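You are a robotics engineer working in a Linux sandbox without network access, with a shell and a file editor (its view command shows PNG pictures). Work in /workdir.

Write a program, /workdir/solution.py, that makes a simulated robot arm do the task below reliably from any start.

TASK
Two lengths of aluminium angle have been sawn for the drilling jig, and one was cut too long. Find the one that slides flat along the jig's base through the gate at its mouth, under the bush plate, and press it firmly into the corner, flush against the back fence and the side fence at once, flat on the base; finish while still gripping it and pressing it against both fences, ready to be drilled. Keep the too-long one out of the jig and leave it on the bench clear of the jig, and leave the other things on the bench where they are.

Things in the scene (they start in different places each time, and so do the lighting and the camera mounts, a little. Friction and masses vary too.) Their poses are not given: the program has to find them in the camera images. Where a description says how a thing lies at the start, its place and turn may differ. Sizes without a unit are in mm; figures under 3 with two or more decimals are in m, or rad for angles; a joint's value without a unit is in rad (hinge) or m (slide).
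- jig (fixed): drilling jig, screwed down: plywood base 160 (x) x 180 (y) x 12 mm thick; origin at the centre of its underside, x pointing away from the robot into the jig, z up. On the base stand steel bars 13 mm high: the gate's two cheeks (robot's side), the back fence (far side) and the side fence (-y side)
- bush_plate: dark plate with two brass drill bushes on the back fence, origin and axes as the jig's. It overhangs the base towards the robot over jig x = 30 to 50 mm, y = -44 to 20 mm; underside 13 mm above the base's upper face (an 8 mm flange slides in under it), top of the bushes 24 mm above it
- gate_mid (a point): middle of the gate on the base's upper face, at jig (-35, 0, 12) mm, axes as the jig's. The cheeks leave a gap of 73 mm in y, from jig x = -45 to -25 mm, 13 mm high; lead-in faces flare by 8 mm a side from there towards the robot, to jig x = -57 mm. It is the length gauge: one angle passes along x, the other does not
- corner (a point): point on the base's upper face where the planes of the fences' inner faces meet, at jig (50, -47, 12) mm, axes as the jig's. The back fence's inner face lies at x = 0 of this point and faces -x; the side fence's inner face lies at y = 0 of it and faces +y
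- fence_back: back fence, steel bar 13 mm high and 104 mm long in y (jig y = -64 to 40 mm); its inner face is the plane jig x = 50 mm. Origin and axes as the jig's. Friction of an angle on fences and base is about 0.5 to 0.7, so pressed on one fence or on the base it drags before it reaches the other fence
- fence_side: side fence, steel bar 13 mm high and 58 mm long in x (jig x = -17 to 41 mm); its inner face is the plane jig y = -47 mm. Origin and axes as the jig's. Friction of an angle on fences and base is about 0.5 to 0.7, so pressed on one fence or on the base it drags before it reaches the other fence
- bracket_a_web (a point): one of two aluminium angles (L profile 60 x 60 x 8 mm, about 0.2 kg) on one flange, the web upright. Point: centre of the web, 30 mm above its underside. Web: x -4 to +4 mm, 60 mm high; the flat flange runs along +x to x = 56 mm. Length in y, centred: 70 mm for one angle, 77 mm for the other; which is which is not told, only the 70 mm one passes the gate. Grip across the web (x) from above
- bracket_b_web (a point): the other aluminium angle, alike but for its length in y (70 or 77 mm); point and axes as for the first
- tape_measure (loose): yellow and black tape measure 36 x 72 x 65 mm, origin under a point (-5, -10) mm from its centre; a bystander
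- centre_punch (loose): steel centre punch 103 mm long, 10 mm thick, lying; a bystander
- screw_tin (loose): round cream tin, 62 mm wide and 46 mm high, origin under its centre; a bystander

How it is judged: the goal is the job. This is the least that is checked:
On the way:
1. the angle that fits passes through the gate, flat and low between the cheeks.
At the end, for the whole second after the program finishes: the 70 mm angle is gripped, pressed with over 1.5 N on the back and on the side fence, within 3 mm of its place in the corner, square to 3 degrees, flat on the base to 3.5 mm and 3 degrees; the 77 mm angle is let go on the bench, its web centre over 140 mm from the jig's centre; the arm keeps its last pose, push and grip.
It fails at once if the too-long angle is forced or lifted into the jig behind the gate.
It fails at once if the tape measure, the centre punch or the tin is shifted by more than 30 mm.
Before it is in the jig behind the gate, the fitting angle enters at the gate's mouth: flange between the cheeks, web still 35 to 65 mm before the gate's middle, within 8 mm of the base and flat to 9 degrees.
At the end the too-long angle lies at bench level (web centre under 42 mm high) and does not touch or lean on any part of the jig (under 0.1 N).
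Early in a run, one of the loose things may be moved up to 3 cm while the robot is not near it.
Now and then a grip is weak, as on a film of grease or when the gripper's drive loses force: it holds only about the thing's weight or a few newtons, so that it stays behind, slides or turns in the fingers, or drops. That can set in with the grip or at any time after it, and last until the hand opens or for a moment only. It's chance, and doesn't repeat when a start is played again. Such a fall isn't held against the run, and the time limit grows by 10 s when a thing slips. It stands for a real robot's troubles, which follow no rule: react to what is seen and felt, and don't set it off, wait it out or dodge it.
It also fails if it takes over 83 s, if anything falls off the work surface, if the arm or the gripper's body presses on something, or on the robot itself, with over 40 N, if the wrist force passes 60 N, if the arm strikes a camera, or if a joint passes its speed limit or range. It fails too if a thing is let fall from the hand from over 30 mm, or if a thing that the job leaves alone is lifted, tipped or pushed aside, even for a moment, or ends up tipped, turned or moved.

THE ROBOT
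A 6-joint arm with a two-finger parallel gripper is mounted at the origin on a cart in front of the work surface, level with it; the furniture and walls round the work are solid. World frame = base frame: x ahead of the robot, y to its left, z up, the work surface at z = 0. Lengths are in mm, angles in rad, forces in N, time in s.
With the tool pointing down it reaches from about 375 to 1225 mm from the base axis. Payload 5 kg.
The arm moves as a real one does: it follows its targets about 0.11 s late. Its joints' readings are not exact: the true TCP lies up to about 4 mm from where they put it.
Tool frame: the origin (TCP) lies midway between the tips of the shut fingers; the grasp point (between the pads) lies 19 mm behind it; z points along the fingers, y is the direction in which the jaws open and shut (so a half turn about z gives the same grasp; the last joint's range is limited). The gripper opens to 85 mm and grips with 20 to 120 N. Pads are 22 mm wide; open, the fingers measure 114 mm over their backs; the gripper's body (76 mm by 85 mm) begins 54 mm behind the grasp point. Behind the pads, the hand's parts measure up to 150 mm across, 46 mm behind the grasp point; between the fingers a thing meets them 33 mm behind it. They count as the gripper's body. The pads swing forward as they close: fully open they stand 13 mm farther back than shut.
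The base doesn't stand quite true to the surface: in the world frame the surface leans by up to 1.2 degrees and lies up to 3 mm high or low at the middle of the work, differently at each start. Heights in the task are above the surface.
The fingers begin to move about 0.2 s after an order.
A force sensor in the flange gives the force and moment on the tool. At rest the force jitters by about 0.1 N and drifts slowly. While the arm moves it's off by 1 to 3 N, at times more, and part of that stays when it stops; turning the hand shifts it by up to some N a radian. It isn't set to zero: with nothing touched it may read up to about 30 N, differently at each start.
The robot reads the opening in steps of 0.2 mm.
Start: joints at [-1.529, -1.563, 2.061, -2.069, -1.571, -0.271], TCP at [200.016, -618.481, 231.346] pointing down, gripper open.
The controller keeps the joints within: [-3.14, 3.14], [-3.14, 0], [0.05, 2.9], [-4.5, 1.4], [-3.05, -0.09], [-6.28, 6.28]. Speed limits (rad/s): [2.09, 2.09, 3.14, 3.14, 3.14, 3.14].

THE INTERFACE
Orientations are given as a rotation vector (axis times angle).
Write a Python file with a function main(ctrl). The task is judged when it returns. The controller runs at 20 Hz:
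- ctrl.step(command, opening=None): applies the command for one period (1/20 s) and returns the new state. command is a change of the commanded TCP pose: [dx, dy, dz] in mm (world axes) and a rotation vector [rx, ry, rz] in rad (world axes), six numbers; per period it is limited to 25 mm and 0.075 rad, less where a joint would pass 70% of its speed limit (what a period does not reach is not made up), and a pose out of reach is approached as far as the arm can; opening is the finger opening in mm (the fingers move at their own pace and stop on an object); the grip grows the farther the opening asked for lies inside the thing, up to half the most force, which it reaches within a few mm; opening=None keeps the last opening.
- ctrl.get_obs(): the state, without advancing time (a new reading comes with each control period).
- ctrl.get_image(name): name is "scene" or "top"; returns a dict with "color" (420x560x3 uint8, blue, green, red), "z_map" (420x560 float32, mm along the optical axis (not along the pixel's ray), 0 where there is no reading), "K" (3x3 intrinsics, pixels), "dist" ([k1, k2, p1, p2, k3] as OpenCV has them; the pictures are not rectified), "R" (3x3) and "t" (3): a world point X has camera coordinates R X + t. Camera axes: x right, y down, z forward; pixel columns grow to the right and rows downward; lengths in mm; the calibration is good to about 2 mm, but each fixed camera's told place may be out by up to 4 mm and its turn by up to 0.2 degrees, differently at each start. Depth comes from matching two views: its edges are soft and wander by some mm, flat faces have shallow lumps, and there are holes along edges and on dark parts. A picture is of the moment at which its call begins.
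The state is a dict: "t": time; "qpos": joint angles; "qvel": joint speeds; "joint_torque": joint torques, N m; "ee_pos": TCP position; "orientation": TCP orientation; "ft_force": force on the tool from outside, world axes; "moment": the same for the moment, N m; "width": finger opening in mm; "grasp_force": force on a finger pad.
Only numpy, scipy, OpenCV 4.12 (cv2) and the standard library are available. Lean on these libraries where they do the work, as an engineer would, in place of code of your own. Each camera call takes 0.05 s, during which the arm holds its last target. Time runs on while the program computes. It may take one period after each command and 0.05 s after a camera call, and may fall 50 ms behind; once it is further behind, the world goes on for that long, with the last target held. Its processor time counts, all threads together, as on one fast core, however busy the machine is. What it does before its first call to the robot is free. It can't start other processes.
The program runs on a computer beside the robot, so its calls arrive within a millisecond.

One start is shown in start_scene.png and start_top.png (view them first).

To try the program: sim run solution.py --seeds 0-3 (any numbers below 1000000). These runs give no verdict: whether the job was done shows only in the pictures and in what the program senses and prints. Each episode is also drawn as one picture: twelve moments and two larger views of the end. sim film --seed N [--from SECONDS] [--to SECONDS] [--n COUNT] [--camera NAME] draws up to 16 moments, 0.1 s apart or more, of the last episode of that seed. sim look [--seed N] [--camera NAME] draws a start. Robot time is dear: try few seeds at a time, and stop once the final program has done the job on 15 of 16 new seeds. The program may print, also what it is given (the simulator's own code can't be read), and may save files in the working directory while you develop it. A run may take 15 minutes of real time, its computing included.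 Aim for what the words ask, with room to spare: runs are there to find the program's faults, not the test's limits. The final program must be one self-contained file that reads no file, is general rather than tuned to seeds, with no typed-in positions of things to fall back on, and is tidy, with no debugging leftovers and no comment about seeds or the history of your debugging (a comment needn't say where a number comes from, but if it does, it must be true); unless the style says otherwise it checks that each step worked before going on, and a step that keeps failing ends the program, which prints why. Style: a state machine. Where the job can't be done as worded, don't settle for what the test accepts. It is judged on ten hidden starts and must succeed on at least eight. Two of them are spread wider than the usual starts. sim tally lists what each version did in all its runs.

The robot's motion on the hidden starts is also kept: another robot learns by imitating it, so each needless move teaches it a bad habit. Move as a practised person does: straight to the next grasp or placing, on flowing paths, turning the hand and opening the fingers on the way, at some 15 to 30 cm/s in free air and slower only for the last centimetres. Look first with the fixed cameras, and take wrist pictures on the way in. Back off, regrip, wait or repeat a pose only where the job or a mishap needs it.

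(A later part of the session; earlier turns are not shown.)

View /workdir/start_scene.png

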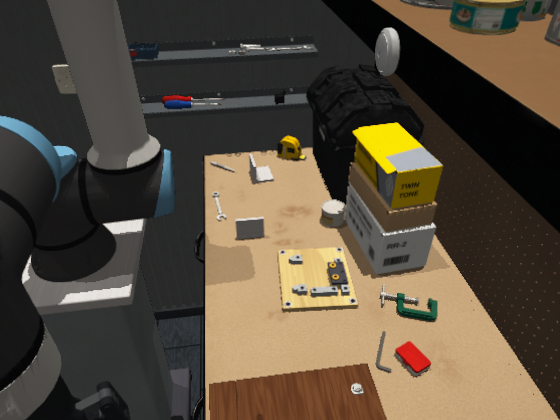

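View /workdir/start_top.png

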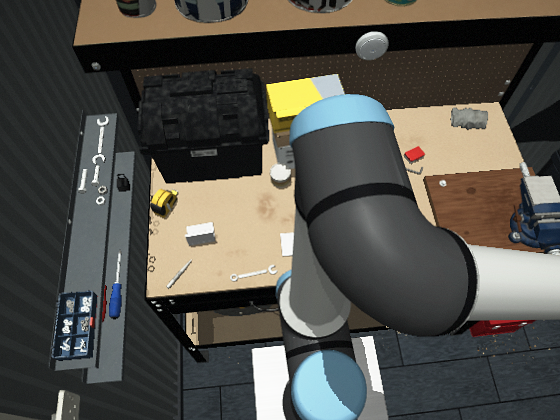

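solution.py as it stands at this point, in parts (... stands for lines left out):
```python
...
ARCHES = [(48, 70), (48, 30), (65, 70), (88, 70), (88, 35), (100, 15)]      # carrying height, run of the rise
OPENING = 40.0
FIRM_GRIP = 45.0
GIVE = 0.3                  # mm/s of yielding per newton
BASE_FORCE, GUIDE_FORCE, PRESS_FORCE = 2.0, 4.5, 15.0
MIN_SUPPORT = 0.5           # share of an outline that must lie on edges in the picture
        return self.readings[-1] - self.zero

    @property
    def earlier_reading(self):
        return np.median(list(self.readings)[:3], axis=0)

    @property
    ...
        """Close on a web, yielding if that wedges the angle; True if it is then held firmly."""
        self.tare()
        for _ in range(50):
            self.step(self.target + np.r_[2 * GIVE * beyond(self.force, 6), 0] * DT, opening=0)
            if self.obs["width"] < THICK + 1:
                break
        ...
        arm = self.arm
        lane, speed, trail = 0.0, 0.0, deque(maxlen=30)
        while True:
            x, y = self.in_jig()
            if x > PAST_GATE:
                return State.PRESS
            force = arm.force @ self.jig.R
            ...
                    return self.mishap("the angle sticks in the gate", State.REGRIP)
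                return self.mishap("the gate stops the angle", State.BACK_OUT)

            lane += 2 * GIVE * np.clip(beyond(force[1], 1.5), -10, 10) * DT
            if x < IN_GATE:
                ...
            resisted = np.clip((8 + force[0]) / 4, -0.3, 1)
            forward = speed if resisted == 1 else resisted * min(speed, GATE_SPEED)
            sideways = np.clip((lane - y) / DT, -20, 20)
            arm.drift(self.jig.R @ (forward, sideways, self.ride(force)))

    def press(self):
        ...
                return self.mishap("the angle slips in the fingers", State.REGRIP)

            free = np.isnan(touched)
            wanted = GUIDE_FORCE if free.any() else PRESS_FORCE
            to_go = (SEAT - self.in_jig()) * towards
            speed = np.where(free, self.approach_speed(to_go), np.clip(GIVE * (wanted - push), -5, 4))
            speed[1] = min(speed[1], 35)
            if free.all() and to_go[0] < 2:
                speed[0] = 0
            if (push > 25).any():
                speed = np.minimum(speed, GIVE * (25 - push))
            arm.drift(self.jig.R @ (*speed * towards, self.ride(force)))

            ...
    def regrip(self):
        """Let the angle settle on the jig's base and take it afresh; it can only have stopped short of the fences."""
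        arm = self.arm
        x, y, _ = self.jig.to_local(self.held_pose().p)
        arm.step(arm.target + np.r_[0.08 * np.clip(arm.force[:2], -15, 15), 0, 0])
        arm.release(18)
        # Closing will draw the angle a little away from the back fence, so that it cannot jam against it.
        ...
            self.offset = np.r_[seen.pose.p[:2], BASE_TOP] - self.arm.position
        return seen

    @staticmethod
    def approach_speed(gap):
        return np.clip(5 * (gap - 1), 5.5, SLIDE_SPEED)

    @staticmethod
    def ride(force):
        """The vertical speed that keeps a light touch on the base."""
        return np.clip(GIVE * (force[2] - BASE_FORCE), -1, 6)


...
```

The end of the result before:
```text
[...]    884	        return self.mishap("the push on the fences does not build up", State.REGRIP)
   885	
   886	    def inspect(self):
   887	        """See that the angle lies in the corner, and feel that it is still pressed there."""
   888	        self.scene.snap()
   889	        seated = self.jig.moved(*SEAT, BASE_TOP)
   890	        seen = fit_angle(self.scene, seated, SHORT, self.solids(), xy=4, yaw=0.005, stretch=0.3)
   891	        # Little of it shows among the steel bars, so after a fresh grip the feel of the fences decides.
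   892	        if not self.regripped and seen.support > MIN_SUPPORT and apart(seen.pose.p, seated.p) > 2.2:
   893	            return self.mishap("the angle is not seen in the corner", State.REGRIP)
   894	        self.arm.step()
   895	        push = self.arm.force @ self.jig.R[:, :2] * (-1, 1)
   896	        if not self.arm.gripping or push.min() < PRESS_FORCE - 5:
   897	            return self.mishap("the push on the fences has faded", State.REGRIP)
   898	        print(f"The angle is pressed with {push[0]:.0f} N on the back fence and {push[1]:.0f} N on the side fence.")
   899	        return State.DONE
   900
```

```bash
cd /workdir; python3 - <<'E'
s=open('solution.py').read()
def rep(a,b,n=1):
    global s
    assert s.count(a)==n,(s.count(a),a)
    s=s.replace(a,b)
rep('''    @property
    def earlier_reading''','''    @property
    def coming_force(self):
        """The force a period ahead, which makes up for the arm's lag when it yields."""
        return self.force + self.readings[-1] - self.readings[-2]

    @property
    def earlier_reading''')
rep('GIVE = 0.3 ','GIVE = 0.25')
rep('''    @staticmethod
    def ride(force):''','''    def ride(self):''')
rep('GIVE * (force[2] - BASE_FORCE)','GIVE * (self.arm.coming_force[2] - BASE_FORCE)')
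rep('self.ride(force)','self.ride()',2)
rep('''            wanted = GUIDE_FORCE if free.any() else PRESS_FORCE
''','''            lacking = (GUIDE_FORCE if free.any() else PRESS_FORCE) + (arm.coming_force @ self.jig.R)[:2] * towards
''')
rep('np.clip(GIVE * (wanted - push), -5, 4)','np.clip(GIVE * lacking, -5, 4)')
rep('''        x, y, _ = self.jig.to_local(self.held_pose().p)
''','''        x, y = self.in_jig()
''')
rep('2 * GIVE * ','2.5 * GIVE * ',2)
open('solution.py','w').write(s)
E
wc solution.py; sed -n '1,438p' solution.py
```

```bash
cd /workdir; sed -n '904,1200p' solution.py; awk 'length>120{print FILENAME": "FNR": "length}' solution.py; python3 -m pyflakes solution.py 2>&1 | head
```

```text
 1116  6319 50969 solution.py
"""Pick the aluminium angle that fits, slide it through the jig's gate and press it into the corner.

The angles and the jig are found by fitting their known shapes to the fixed cameras' pictures,
which also tells the short angle from the long one. The last millimetres are done by feel.
Lengths are in mm, angles in rad, forces in N; places are in a frame lying in the bench top.
"""
from collections import Counter, deque
from dataclasses import dataclass
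from enum import Enum, auto

import cv2
import numpy as np
from scipy import ndimage
from scipy.optimize import least_squares
from scipy.spatial.transform import Rotation

# An angle's origin lies under the centre of its web; its flange runs along +x.
SHORT, LONG = 70.0, 77.0
EITHER = (SHORT + LONG) / 2
HALF_WEB, LEG, THICK, TIP = 4.0, 60.0, 8.0, 56.0
FOOT_CENTRE = np.array([(TIP - HALF_WEB) / 2, 0, 0])

BASE_HALF, BASE_TOP = (80, 90), 12.0
# Dark screw heads and bush bores in the jig's frame, measured from pictures.
JIG_MARKS = np.array([
    (-68.1, 79.3, 13), (69.9, 79.3, 13), (-68.1, -80.7, 13), (69.9, -80.7, 13),
    (-35, 47.6, 25), (-35, -47.6, 25), (-9, -55.2, 25), (33, -55.4, 25),
    (58.1, 31.3, 25), (58.2, -55.4, 25), (40, 6.5, 36), (40, -30, 36)])
# Cheeks, fences and bush plate, each by its lowest and highest corner.
JIG_BARS = [((-57, 36.5, 12), (-25, 58, 25)), ((-57, -58, 12), (-25, -36.5, 25)),
            ((-17, -63, 12), (41, -47, 25)), ((50, -64, 12), (66, 40, 25)),
            ((30, -44, 25), (66, 20, 36))]
# Jig x of the web's centre at the stations of the way in.
AT_MOUTH, AT_LEAD_IN, IN_GATE, ON_BASE, PAST_GATE = -121.0, -109.0, -99.0, -72.0, -19.5
GATE_PLAY = 1.5
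SEAT = np.array([50 - TIP, -47 + SHORT / 2])

DT = 0.05
SPEED, ACCEL, TURN_RATE = 280.0, 700.0, 1.25
TOUCH_SPEED, GATE_SPEED, SLIDE_SPEED = 8.0, 13.0, 65.0
MIN_RADIUS = 410.0          # paths keep this far from the arm's base axis
GRIP_HEIGHT = 19.0          # TCP above the angle's underside
LOOK_HEIGHT = 130.0         # TCP height at which the hand hides nothing beneath it
ARCHES = [(48, 70), (48, 30), (65, 70), (88, 70), (88, 35), (100, 15)]      # carrying height, run of the rise
OPENING = 40.0
FIRM_GRIP = 45.0
GIVE = 0.25                 # mm/s of yielding per newton
BASE_FORCE, GUIDE_FORCE, PRESS_FORCE = 2.0, 4.5, 15.0
MIN_SUPPORT = 0.5           # share of an outline that must lie on edges in the picture


# ---------------------------------------------------------------- geometry

class Frame:
    """A rigid pose: rotation R and origin p."""

    def __init__(self, R=np.eye(3), p=(0, 0, 0)):
        self.R, self.p = R, np.array(p, float)

    def to_outer(self, points):
        return np.asarray(points, float) @ self.R.T + self.p

    def to_local(self, points):
        return (np.asarray(points, float) - self.p) @ self.R

    def moved(self, x=0.0, y=0.0, z=0.0, yaw=0.0, roll=0.0, pitch=0.0):
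        lean = cv2.Rodrigues(np.array([roll, pitch, 0.0]))[0]
        return Frame(self.R @ rot_z(yaw) @ lean, self.to_outer((x, y, z)))

    @property
    def yaw(self):
        return np.arctan2(self.R[1, 0], self.R[0, 0])

    @property
    def roll(self):
        return np.arcsin(self.R[2, 1])

    @property
    def tilt(self):
        return np.hypot(*self.R[2, :2])


def rot_z(a):
    c, s = np.cos(a), np.sin(a)
    return np.array([[c, -s, 0], [s, c, 0], [0, 0, 1]])


def upright(p, yaw):
    return Frame(rot_z(yaw), p)


def plane_frame(plane):
    """The frame lying in the plane z = a x + b y + c, over the world's origin."""
    a, b, c = plane
    return Frame(Rotation.from_rotvec((b, -a, 0)).as_matrix(), (0, 0, c))


def wrap(a, period=2 * np.pi):
    return (a + period / 2) % period - period / 2


def apart(a, b):
    return np.hypot(a[0] - b[0], a[1] - b[1])


def ease(u):
    u = np.clip(u, 0, 1)
    return u * u * (3 - 2 * u)


def beyond(value, band):
    return value - np.clip(value, -band, band)


BOX_CORNERS = np.array(list(np.ndindex(2, 2, 2)))


def box(low, high):
    return np.where(BOX_CORNERS, high, low).astype(float)


def angle_boxes(length):
    """An angle's web and flange."""
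    h = length / 2
    return (box((-HALF_WEB, -h, THICK), (HALF_WEB, h, LEG)),
            box((-HALF_WEB, -h, 0), (TIP, h, THICK)))


def hand_solids(opening):
    """Fingers, their links and the body round the TCP, z up and the jaws along x."""
    g = opening / 2
    finger = box((g, -11, 0), (g + 14, 11, 40))
    link = np.vstack([box((g, -13, 36), (g + 22, 13, 37)), box((g, -13, 84), (g + 58, 13, 96))])
    body = np.array([rot_z(a) @ (39, 0, z) for a in np.arange(8) * np.pi / 4 for z in (90, 300)])
    return [finger, finger * (-1, 1, 1), link, link * (-1, 1, 1), body]


def over_angle(pose, points, margin):
    """Which points lie within a margin of an angle's footprint."""
    x, y, _ = pose.to_local(points).T
    return (x > -HALF_WEB - margin) & (x < TIP + margin) & (np.abs(y) < LONG / 2 + margin)


# ---------------------------------------------------------------- seeing

class Camera:
    """A fixed camera and its latest picture, in the frame of the bench as this camera sees it."""

    def __init__(self, ctrl, name):
        self.ctrl, self.name = ctrl, name
        shot = self.snap()
        self.K, self.dist = np.array(shot["K"]), np.array(shot["dist"])
        R = np.array(shot["R"])
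        centre = -np.array(shot["t"]) @ R
        rows, cols = self.depth.shape
        grid = np.dstack(np.meshgrid(np.arange(cols), np.arange(rows))).astype(np.float32)
        flat = cv2.undistortPoints(grid.reshape(-1, 1, 2), self.K, self.dist)
        rays = np.dstack([flat.reshape(rows, cols, 2), np.ones((rows, cols))]) @ R
        self.plane = self.fit_bench(centre + rays[::3, ::3] * self.depth[::3, ::3, None])
        bench = plane_frame(self.plane)
        self.pose = Frame(bench.R.T @ R.T, bench.to_local(centre))
        self.rays = (rays @ bench.R).astype(np.float32)

    def snap(self):
        shot = self.ctrl.get_image(self.name)
        self.depth = np.where(shot["z_map"] > 0, shot["z_map"], np.float32("nan"))
        self.bright = shot["color"][..., 2].astype(np.float32)
        self.warmth = self.bright - shot["color"][..., 0]      # about nil on metal, high on wood
        return shot

    def fit_bench(self, pts):
        """The largest wooden plane near z = 0."""
        wood = (self.warmth > 0.12 * self.bright)[::3, ::3]
        pts = pts[wood & (np.abs(pts[..., 2]) < 25) & (pts[..., 0] > 250)]
        A = np.c_[pts[:, :2], np.ones(len(pts))]
        slopes = np.linspace(-0.024, 0.024, 9)
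        votes = []
        for a in slopes:
            for b in slopes:
                level = pts[:, 2] - A @ (a, b, -60)
                count = np.convolve(np.bincount(np.clip(level, 0, 120).astype(int)), np.ones(5), "same")
                votes.append((count.max(), a, b, count.argmax() - 59.5))
        plane = np.array(max(votes)[1:])
        for _ in range(5):
            near = np.abs(A @ plane - pts[:, 2]) < 4.5
            plane = np.linalg.lstsq(A[near], pts[near, 2], rcond=None)[0]
        return plane

    def raise_bench(self, rise):
        """Correct the bench's height, and the scale of the depth with it."""
        self.rays *= 1 - rise / self.pose.p[2]
        self.pose.p[2] -= rise
        self.plane[2] += rise

    def project(self, points):
        c = self.pose.to_local(points)
        xy = c[..., :2] / c[..., 2:]
        r2 = (xy ** 2).sum(-1, keepdims=True)
        k1, k2, p1, p2, k3 = self.dist
        xy = xy * (1 + r2 * (k1 + r2 * (k2 + r2 * k3)) + 2 * xy @ [[p2], [p1]]) + r2 * (p2, p1)
        return xy * self.K.diagonal()[:2] + self.K[:2, 2]

    def cloud(self):
        """Every pixel's point; NaN where there is no depth."""
        return self.rays * self.depth[..., None] + self.pose.p.astype(np.float32)

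    def greyness(self):
        """1 on bare metal, 0 on wood, in light or in shade."""
        return np.clip((0.24 - self.warmth / (self.bright + 5)) / 0.12, 0, 1)

    def sag(self, point, seen):
        """How far a thing at point must have sunk to look as if it had moved level to seen."""
        ray = self.pose.p - point
        return (seen - point)[:2] @ ray[:2] * ray[2] / (ray[:2] @ ray[:2])


def sample(image, uv):
    return cv2.remap(image, uv.astype(np.float32), None, cv2.INTER_LINEAR)


def find_jig(cam):
    """The jig's frame from its screw heads and bushes, or None."""
    smooth = cv2.GaussianBlur(np.log(cam.bright + 10), (0, 0), 1.2)
    dxx, dyy, dxy = (cv2.Sobel(smooth, cv2.CV_32F, *d, scale=0.25) for d in ((2, 0), (0, 2), (1, 1)))
    dark_spots = (dxx + dyy) / 2 - np.hypot((dxx - dyy) / 2, dxy)
    response = cv2.dilate(np.clip(dark_spots, 0, 0.06), np.ones((3, 3)))

    cell, pad = 3.0, 40
    gx, gy = np.mgrid[200:1000:cell, -700:600:cell]
    layers = {z: sample(response, cam.project(np.dstack([gx, gy, np.full_like(gx, z)])))
              for z in set(JIG_MARKS[:, 2])}
    nx, ny = np.subtract(gx.shape, 2 * pad)
    matches = []
    for yaw in np.radians(np.arange(-60, 61, 2)):
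        offsets = np.rint(JIG_MARKS @ rot_z(yaw).T / cell).astype(int) + pad
        score = sum(layers[z][i:i + nx, j:j + ny] for (i, j, _), z in zip(offsets, JIG_MARKS[:, 2]))
        at = tuple(np.add(np.unravel_index(score.argmax(), score.shape), pad))
        matches.append((score.max(), gx[at], gy[at], yaw))
    _, x, y, yaw = max(matches)
    jig = upright((x, y, 0), yaw)

    for reach in (3, 2):
        spots = np.array([peak_near(dark_spots, uv, reach) for uv in cam.project(jig.to_outer(JIG_MARKS))])
        seen = ~np.isnan(spots[:, 0])
        if seen.sum() < 7:
            return None
        fit = least_squares(lambda v: (cam.project(jig.moved(*v).to_outer(JIG_MARKS)) - spots)[seen].ravel(),
                            np.zeros(4), loss="soft_l1", f_scale=0.2, x_scale=(1, 1, 1, 0.01))
        jig = jig.moved(*fit.x)
    return jig if np.median(np.abs(fit.fun)) < 0.6 else None


def peak_near(image, uv, reach):
    """The sub-pixel place of a clear peak within reach of uv, or NaN."""
    u, v = np.rint(uv).astype(int)
    if reach < u < image.shape[1] - reach - 1 and reach < v < image.shape[0] - reach - 1:
        _, top, _, (du, dv) = cv2.minMaxLoc(image[v - reach:v + reach + 1, u - reach:u + reach + 1])
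        u, v = u + du - reach, v + dv - reach
        patch = image[v - 1:v + 2, u - 1:u + 2]
        if top > 0.02 and patch.max() <= top:
            return np.add((u - 1, v - 1), ndimage.center_of_mass(np.clip(patch - 0.3 * top, 0, None))[::-1])
    return np.full(2, np.nan)


@dataclass(eq=False)
class Sighting:
    """An angle fitted to a picture."""
    pose: Frame
    length: float
    support: float
    length_variance: float = np.inf
    refusals: int = 0           # times the gate has stopped it


def hull_of(uv):
    """The indices of a convex hull's corners, and the outward normals of its edges."""
    order = cv2.convexHull(uv.astype(np.float32), returnPoints=False)[:, 0]
    edge = uv[np.roll(order, -1)] - uv[order]
    return order, edge[:, ::-1] * (1, -1) / np.maximum(np.hypot(*edge.T), 1e-9)[:, None]


def outline(cam, pose, length, solids):
    """Points on an angle's outline, in its own frame, and the outline's normals in the picture.

    Stretches that the other solids hide, or form the background to, are left out."""
    boxes = angle_boxes(length)
    shapes = [cam.project(s) for s in [pose.to_outer(b) for b in boxes] + list(solids)]
    hulls = [hull_of(uv) for uv in shapes]
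    points, normals = [], []
    for corners, uv, (order, normal) in zip(boxes, shapes, hulls):
        for a, b, n in zip(order, np.roll(order, -1), normal):
            span = np.hypot(*(uv[b] - uv[a]))
            share = np.arange(1.0, span - 0.9)[:, None] / max(span, 1)
            points.append(corners[a] + share * (corners[b] - corners[a]))
            normals.append(np.tile(n, (len(share), 1)))
    points, normals = np.vstack(points), np.vstack(normals)
    probes = cam.project(pose.to_outer(points)) + np.multiply.outer((0.3, 2.0), normals)
    clear = np.ones(len(points), bool)
    for uv, (order, normal) in zip(shapes, hulls):
        clear &= ((probes @ normal.T - (uv[order] * normal).sum(1)).max(2) > 0).all(0)
    return points[clear], normals[clear]


def find_edges(cam, uv, normals, reach):
    """Offsets along the normals of the steps from metal to wood, and whether each is sound."""
    steps = np.arange(-reach - 1.5, reach + 1.51, 0.25)
    line = uv[:, None] + steps[:, None] * normals[:, None]
    warmth, bright = sample(cam.warmth, line), sample(cam.bright, line)
    steps, inner, middle, outer = steps[6:-6], warmth[:, :-12], warmth[:, 6:-6], warmth[:, 12:]
    slope = warmth[:, 8:-4] - warmth[:, 4:-8]
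    metal_to_wood = (inner < 0.16 * bright[:, :-12] + 4) & (outer - inner > 14)
    score = np.where(metal_to_wood, slope, 0) * np.exp(-0.5 * (steps / (reach + 0.5)) ** 2)
    best = np.arange(len(uv)), score.argmax(1)
    offset = steps[best[1]] - (middle - (inner + outer) / 2)[best] / np.maximum(slope[best], 1)
    return offset, (score[best] > 4) & (np.abs(offset) < reach + 0.3)


def fit_angle(cam, pose, length, solids=(), xy=15.0, yaw=0.4, roll=1e-4, pitch=1e-4, stretch=6.0):
    """Pull an angle's outline onto the picture's edges, keeping its height.

    xy, yaw, roll, pitch and stretch say how far each may be expected to differ from the guess."""
    slack = np.array([xy, xy, yaw, roll, pitch, stretch])
    v = np.zeros(6)

    def posed(v):
        return pose.moved(*v[:2], 0, *v[2:5])

    def place(points, v):
        return cam.project(posed(v).to_outer(points * (1, 1 + v[5] / length, 1)))

    for reach in (4, 3, 2, 1, 1):
        points, normals = outline(cam, posed(v), length, solids)
        if len(points) < 12:
            return Sighting(pose, length, 0.0)
        uv = place(points, v)
        offset, sound = find_edges(cam, uv, normals, reach)
        J = np.stack([((place(points, v + d) - uv) * normals).sum(1) / d.sum()
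                      for d in np.diag([0.1, 0.1, 0.002, 0.002, 0.002, 0.1])], 1)
        change = np.zeros(6)
        for scale in np.sqrt(reach) * np.array([1.5, 0.8, 0.4, 0.3]):
            weight = 4 * sound / (1 + ((offset - J @ change) / scale) ** 2)
            H = J.T @ (J * weight[:, None]) + np.diag(slack ** -2)
            change = np.linalg.solve(H, J.T @ (weight * offset) - v / slack ** 2)
        v += change
    support = np.mean(sound & (np.abs(offset - J @ change) < 0.6))
    return Sighting(posed(v), length + v[5], support, np.linalg.inv(H)[5, 5])


def match_silhouette(cam, grey, pose, reach):
    """Shift an angle by up to reach pixels to where its silhouette matches best; the score and the pose."""
    uv0, *moved = cam.project(pose.p + [(0, 0, 20), (1, 0, 20), (0, 1, 20)])
    half = 40
    shape = np.zeros((2 * half + 1,) * 2, np.float32)
    for corners in angle_boxes(EITHER):
        uv = cam.project(pose.to_outer(corners)) - uv0 + half
        cv2.fillConvexPoly(shape, cv2.convexHull(np.rint(uv * 16).astype(np.int32)), 1, shift=4)
    rim = shape - cv2.GaussianBlur(shape, (0, 0), 2.5)
    window = cv2.getRectSubPix(grey, (2 * (half + reach) + 1,) * 2, tuple(uv0))
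    _, score, _, at = cv2.minMaxLoc(cv2.matchTemplate(window, rim, cv2.TM_CCORR))
    shift = np.subtract(at, reach) @ np.linalg.inv(moved - uv0)
    return score / np.linalg.norm(rim), Frame(pose.R, pose.p + np.r_[shift, 0])


def rough_poses(cam, grey, centre, pitch):
    """The few poses with the web near a point whose silhouettes match the picture best."""
    scores, poses = zip(*(match_silhouette(cam, grey, Frame(p=centre).moved(yaw=yaw, pitch=pitch), 7)
                          for yaw in np.radians(np.arange(0, 360, 10))))
    peaks = np.flatnonzero(scores == ndimage.maximum_filter1d(scores, 5, mode="wrap"))
    return [poses[i] for i in sorted(peaks, key=lambda i: -scores[i])[:3]]


def find_angles(cam, jig, solids, fallen):
    """Sightings of the angles that stand in view. A fallen one may lie propped on the edge of the jig."""
    cloud, grey = cam.cloud(), cam.greyness()
    pts = cloud[(cloud[..., 2] > 28) & (cloud[..., 2] < 95) & (cloud[..., 0] > 280) & (grey > 0.7)]
    on_jig = (np.abs(jig.to_local(pts)[:, :2]) < BASE_HALF).all(1)
    pts = pts[~on_jig | (pts[:, 2] > 42)]
    if not len(pts):
        return []
    index = tuple(((pts[:, :2] - pts[:, :2].min(0)) / 5).astype(int).T)
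    count = np.zeros(np.max(index, 1) + 1)
    np.add.at(count, index, 1)
    labels, n = ndimage.label(ndimage.uniform_filter(count, 3) > 0.5)
    blobs = [pts[labels[index] == k] for k in range(1, n + 1)]
    found = []
    while blobs:
        web = blobs.pop()
        if len(web) < 25:
            continue
        centre = web.mean(0).astype(float)
        lengthwise = (web - centre)[:, :2] @ np.linalg.eigh(np.cov(web[:, :2].T))[1][:, 1]
        off_base = (np.abs(jig.to_local(centre)[:2]) - BASE_HALF).max()
        centre[2] = BASE_TOP if off_base < 0 else 0
        propped = fallen and off_base < TIP + 10
        if np.ptp(lengthwise) > 190 or not 42 < np.percentile(web[:, 2], 90) - centre[2] < 74:
            continue
        slack = 0.2 if propped else 1e-4
        fits = [fit_angle(cam, pose, EITHER, solids, roll=slack, pitch=slack)
                for pitch in ((0, -0.25) if propped else (0,))
                for pose in rough_poses(cam, grey, centre, pitch)
                if np.median(np.abs(pose.to_local(web)[:, 0])) < 18]
        best = max(fits, key=lambda s: s.support, default=None)
        if best and best.support > MIN_SUPPORT and all(apart(best.pose.p, s.pose.p) > 30 for s in found):
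            found.append(best)
        elif np.ptp(lengthwise) > 95:       # perhaps an angle run together with its neighbour
            blobs += [web[lengthwise < 0], web[lengthwise >= 0]]
    return found


class Terrain:
    """What stands on the bench besides the angles, and where the bench is bare."""

    CELL = 5.0

    def __init__(self, cameras, angles):
        gx, gy = np.mgrid[250:900:self.CELL, -500:550:self.CELL]
        self.cells = np.dstack([gx, gy, np.zeros_like(gx)])
        bare = np.zeros(gx.shape, bool)
        things = []
        for cam in cameras:
            cloud = cam.cloud()
            on_angle = np.zeros(cloud.shape[:2], np.uint8)
            for angle in angles:
                uv = cam.project(angle.pose.to_outer(np.vstack(angle_boxes(LONG))))
                cv2.fillConvexPoly(on_angle, cv2.convexHull(np.rint(uv).astype(np.int32)), 1)
            on_angle = cv2.dilate(on_angle, np.ones((9, 9))) > 0
            height = cloud[..., 2]
            step = cv2.morphologyEx(np.nan_to_num(cam.depth), cv2.MORPH_GRADIENT, np.ones((3, 3)))
            things.append(cloud[(height > 12) & (height < 350) & (step < 25) & ~on_angle][::2])
            wood = (np.abs(height) < 7) & (cam.greyness() < 0.7)
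            wood = cv2.medianBlur((wood | on_angle).astype(np.float32), 3)
            bare |= sample(wood, cam.project(self.cells)) > 0.5
        things = np.vstack(things)
        self.things, self.tall = things[things[:, 2] < 120], things[things[:, 2] >= 120]
        self.room = ndimage.distance_transform_edt(np.pad(bare, 1))[1:-1, 1:-1] * self.CELL

    def lean_needed(self, grip):
        """The turn that leans the hand clear of a tall thing or ledge beside a grip, even if the grip moves 30 mm."""
```

```text
        return State.DONE

    # ---- mishaps

    def regrip(self):
        """Let the angle settle on the jig's base and take it afresh; it can only have stopped short of the fences."""
        arm = self.arm
        x, y = self.in_jig()
        arm.step(arm.target + np.r_[0.08 * np.clip(arm.force[:2], -15, 15), 0, 0])
        arm.release(18)
        # Closing will draw the angle a little away from the back fence, so that it cannot jam against it.
        place = self.jig.to_outer((min(x, SEAT[0] - 2.5), max(y, SEAT[1]), BASE_TOP))
        self.offset[2] = -GRIP_HEIGHT
        arm.go(arm.line_to(place - self.offset), top_speed=60)
        arm.settle()
        if not arm.close():
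            return self.mishap("the fingers do not hold the web", State.REGRIP)
        self.loose, self.regripped = False, True
        return State.SLIDE

    def back_out(self):
        """Draw an angle that the gate has stopped back from the cheeks."""
        self.angle.refusals += 1
        self.clearing = True
        back = self.jig.R @ (AT_MOUTH - self.in_jig()[0], 0, 2)
        self.arm.go(self.arm.line_to(self.arm.target[:3] + back), top_speed=60)
        return State.PUT_DOWN

    def put_down(self):
        """Stand the angle on a bare spot of the bench and let go."""
        arm, held = self.arm, self.held_pose()
        keep_out = [(a.pose.to_outer(FOOT_CENTRE), 55) for a in self.others()]
        if self.clearing:
            keep_out += [(self.jig.p, 135), (self.jig.to_outer(FOOT_CENTRE + (AT_MOUTH, 0, 0)), 65)]
        spot = self.terrain.free_spot(held, keep_out)
        if spot is None:
            raise GiveUp("there is no bare spot to put the angle down on")
        hover = spot + (0, 0, self.sag + 8)
        if apart(spot, held.p) < 1:
            path = arm.line_to(np.r_[arm.target[:2], min(hover[2] - self.offset[2], arm.target[2])])
        else:
            path = self.route(hover, held.yaw, [(30, 20)] + ARCHES, wariness=0.5)
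        for _ in arm.follow(path, TOUCH_SPEED, top_speed=180):
            if arm.empty or arm.jolted:
                arm.halt()
                break
        arm.touch_down(GRIP_HEIGHT - 5)
        return State.FIND

    def find(self):
        """Let go, lift the hand clear and find the angle again; if the arm hides it, from the start pose."""
        arm, last_place = self.arm, self.arm.target
        arm.release(OPENING)
        arm.go(arm.line_to(np.r_[arm.target[:2], max(arm.target[2], LOOK_HEIGHT)]))
        for retreat in (False, True):
            if retreat:
                arm.go(arch(arm.target, np.r_[self.home[:3], arm.target[3]], self.home[2], 150))
            arm.settle()
            self.scene.snap()
            self.top.snap()
            ours = [s.pose for s in self.survey(self.solids(), fallen=True)
                    if all(apart(s.pose.p, a.pose.p) > 45 for a in self.others())]
            if ours:
                self.angle.pose = min(ours, key=lambda pose: apart(pose.p, last_place))
                self.searched = True
                return State.CHOOSE
        raise GiveUp("the angle is not seen standing on its flange anywhere")

    def bumped(self):
        self.arm.halt()
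        return self.mishap("the hand met something", State.FIND)

    def lost_hold(self):
        self.arm.halt()
        if self.arm.empty:
            return self.mishap("the angle has dropped", State.FIND)
        self.see_in_hand()
        return self.mishap("the grip is weak or the angle met something", State.PUT_DOWN)

    # ---- shared by the states

    def others(self):
        return [a for a in self.angles if a is not self.angle]

    def survey(self, solids=(), fallen=False):
        """The angles in both cameras' latest pictures, placed as the scene camera sees them."""
        angles = find_angles(self.scene, self.jig, solids, fallen)
        extra, disagreement = [], []
        for above in find_angles(self.top, self.jig, solids, fallen):
            same = next((a for a in angles if apart(a.pose.p, above.pose.p) < 30), None)
            if same is None:
                extra.append(above)
            elif abs(wrap(same.pose.yaw - above.pose.yaw)) > 0.15:
                if above.support > same.support:
                    angles.remove(same)
                    extra.append(above)
            elif not fallen:
                disagreement.append(above.pose.p - same.pose.p)
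                same.length = np.average([same.length, above.length],
                                         weights=[above.length_variance, same.length_variance])
        if disagreement:
            self.to_arm = np.mean(disagreement, axis=0) / 2
        for above in extra:
            above.pose.p -= 2 * self.to_arm
        return sorted(angles + extra, key=lambda a: -a.support)

    def solids(self):
        """The hand and the jig's bars, as the scene camera sees them."""
        hand = self.arm.hand
        return ([hand.to_outer(s) - self.to_arm for s in hand_solids(self.arm.obs["width"])]
                + [self.jig.to_outer(box(*bar)) for bar in JIG_BARS])

    def grip_pose(self):
        """The grip on the web that needs the least turning and leaves the wrist room for the turn to the jig."""
        arm, pose = self.arm, self.angle.pose
        nearest = arm.target[3] + wrap(pose.yaw - arm.target[3], np.pi)
        onward = wrap(self.jig.yaw - pose.yaw)
        yaw = min((nearest, nearest - np.pi, nearest + np.pi), key=lambda a: (
            max(abs(arm.wrist_turn(pose.p, a)), abs(arm.wrist_turn(self.jig.p, a + onward))) > 5.8,
            abs(a - arm.target[3])))
        web = pose.to_outer((0, 0, LEG / 2)) + self.to_arm
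        return np.r_[web[:2], pose.p[2] + GRIP_HEIGHT + 25 * pose.tilt, yaw]

    def held_pose(self):
        hand = self.arm.hand
        return Frame(hand.R @ rot_z(self.flip), hand.to_outer(self.offset @ rot_z(hand.yaw)))

    def in_jig(self):
        """Jig x and y of the place to which the held angle's web is being sent."""
        return self.jig.to_local(self.arm.target[:3] + self.offset)[:2]

    def route(self, place, yaw, arches, wariness):
        """The first of the arches (height, run) that takes the held angle to a place clear over all else.

        The margin, wide enough for a thing to have been moved, widens from the start at the rate wariness."""
        arm = self.arm
        end = np.r_[place - self.offset, arm.target[3] + wrap(yaw - self.flip - arm.target[3])]
        lid = np.mgrid[-HALF_WEB:TIP + 1:15, -LONG / 2:LONG / 2 + 1:LONG / 5, LEG:LEG + 1].reshape(3, -1).T
        things = np.vstack([self.terrain.things] + [a.pose.to_outer(lid) for a in self.others()])
        low, high = np.sort([arm.target[:2], end[:2]], axis=0)
        things = things[((things[:, :2] > low - 120) & (things[:, :2] < high + 120)).all(1)]

        def grazes(pose):
            held = upright(pose[:3] + self.offset - (0, 0, self.sag), pose[3] + self.flip)
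            gone, left = apart(pose, arm.target), apart(pose, end)
            below = things[:, 2] > held.p[2] - 0.4 * min(gone, left, 35)
            return min(gone, left) > 3 and (below & over_angle(held, things, min(wariness * gone, left, 35))).any()

        for height, run in arches:
            path = arch(arm.target, end, max(height + self.sag - self.offset[2], end[2] + 5), run)
            if not any(map(grazes, path[::4])):
                break
        return path

    def convey(self, path, end_speed):
        """Follow a path for as long as the grip holds and nothing is met."""
        arm = self.arm
        return all(arm.gripping and not arm.jolted for _ in arm.follow(path, end_speed))

    def see_standing(self):
        """Sight the angle that is about to be gripped, which may have been moved; None if it is not made out."""
        self.scene.snap()
        angle = self.angle
        solids = self.solids() + [a.pose.to_outer(b) for a in self.others() for b in angle_boxes(a.length)]
        _, shifted = match_silhouette(self.scene, self.scene.greyness(), angle.pose, 14)
        fits = [fit_angle(self.scene, pose, angle.length, solids, yaw=0.2, stretch=1.5)
                for pose in (angle.pose, shifted)]
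        return max((s for s in fits if s.support > MIN_SUPPORT and apart(s.pose.p, angle.pose.p) < 45),
                   key=lambda s: s.support, default=None)

    def see_in_hand(self):
        """Sight the carried angle, and reckon how far it may have slid down; None if it is not made out."""
        self.scene.snap()
        held, solids = self.held_pose(), self.solids()
        seen = None
        for drop in np.arange(0, min(held.p[2], 40) + 8, 12):
            fit = fit_angle(self.scene, Frame(held.R, held.p - (0, 0, drop)), SHORT, solids,
                            xy=8, yaw=0.03, roll=0.1, stretch=3)
            if fit.support > (seen.support + 0.1 if seen else MIN_SUPPORT):
                seen = fit
                self.sag = max(drop + self.scene.sag(held.p, fit.pose.p), 0)
            if fit.support > 0.85:
                break
        return seen

    def see_on_base(self):
        """Sight the angle that rests on the jig's base and tie its place to the hand's; None if not made out."""
        self.scene.snap()
        held, solids = self.held_pose(), self.solids()
        rest = upright(np.r_[held.p[:2], BASE_TOP], held.yaw)
        seen = None
        for aside in (0, -9, 9, -18, 18):
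            fit = fit_angle(self.scene, rest.moved(y=aside), SHORT, solids,
                            xy=8, yaw=0.03, roll=0.05, stretch=0.3)
            if fit.support > (seen.support + 0.1 if seen else MIN_SUPPORT):
                seen = fit
            if fit.support > 0.85:
                break
        if seen:
            self.offset = np.r_[seen.pose.p[:2], BASE_TOP] - self.arm.position
        return seen

    @staticmethod
    def approach_speed(gap):
        return np.clip(5 * (gap - 1), 5.5, SLIDE_SPEED)

    def ride(self):
        """The vertical speed that keeps a light touch on the base."""
        return np.clip(GIVE * (self.arm.coming_force[2] - BASE_FORCE), -1, 6)


def main(ctrl):
    Job(ctrl).run()
```

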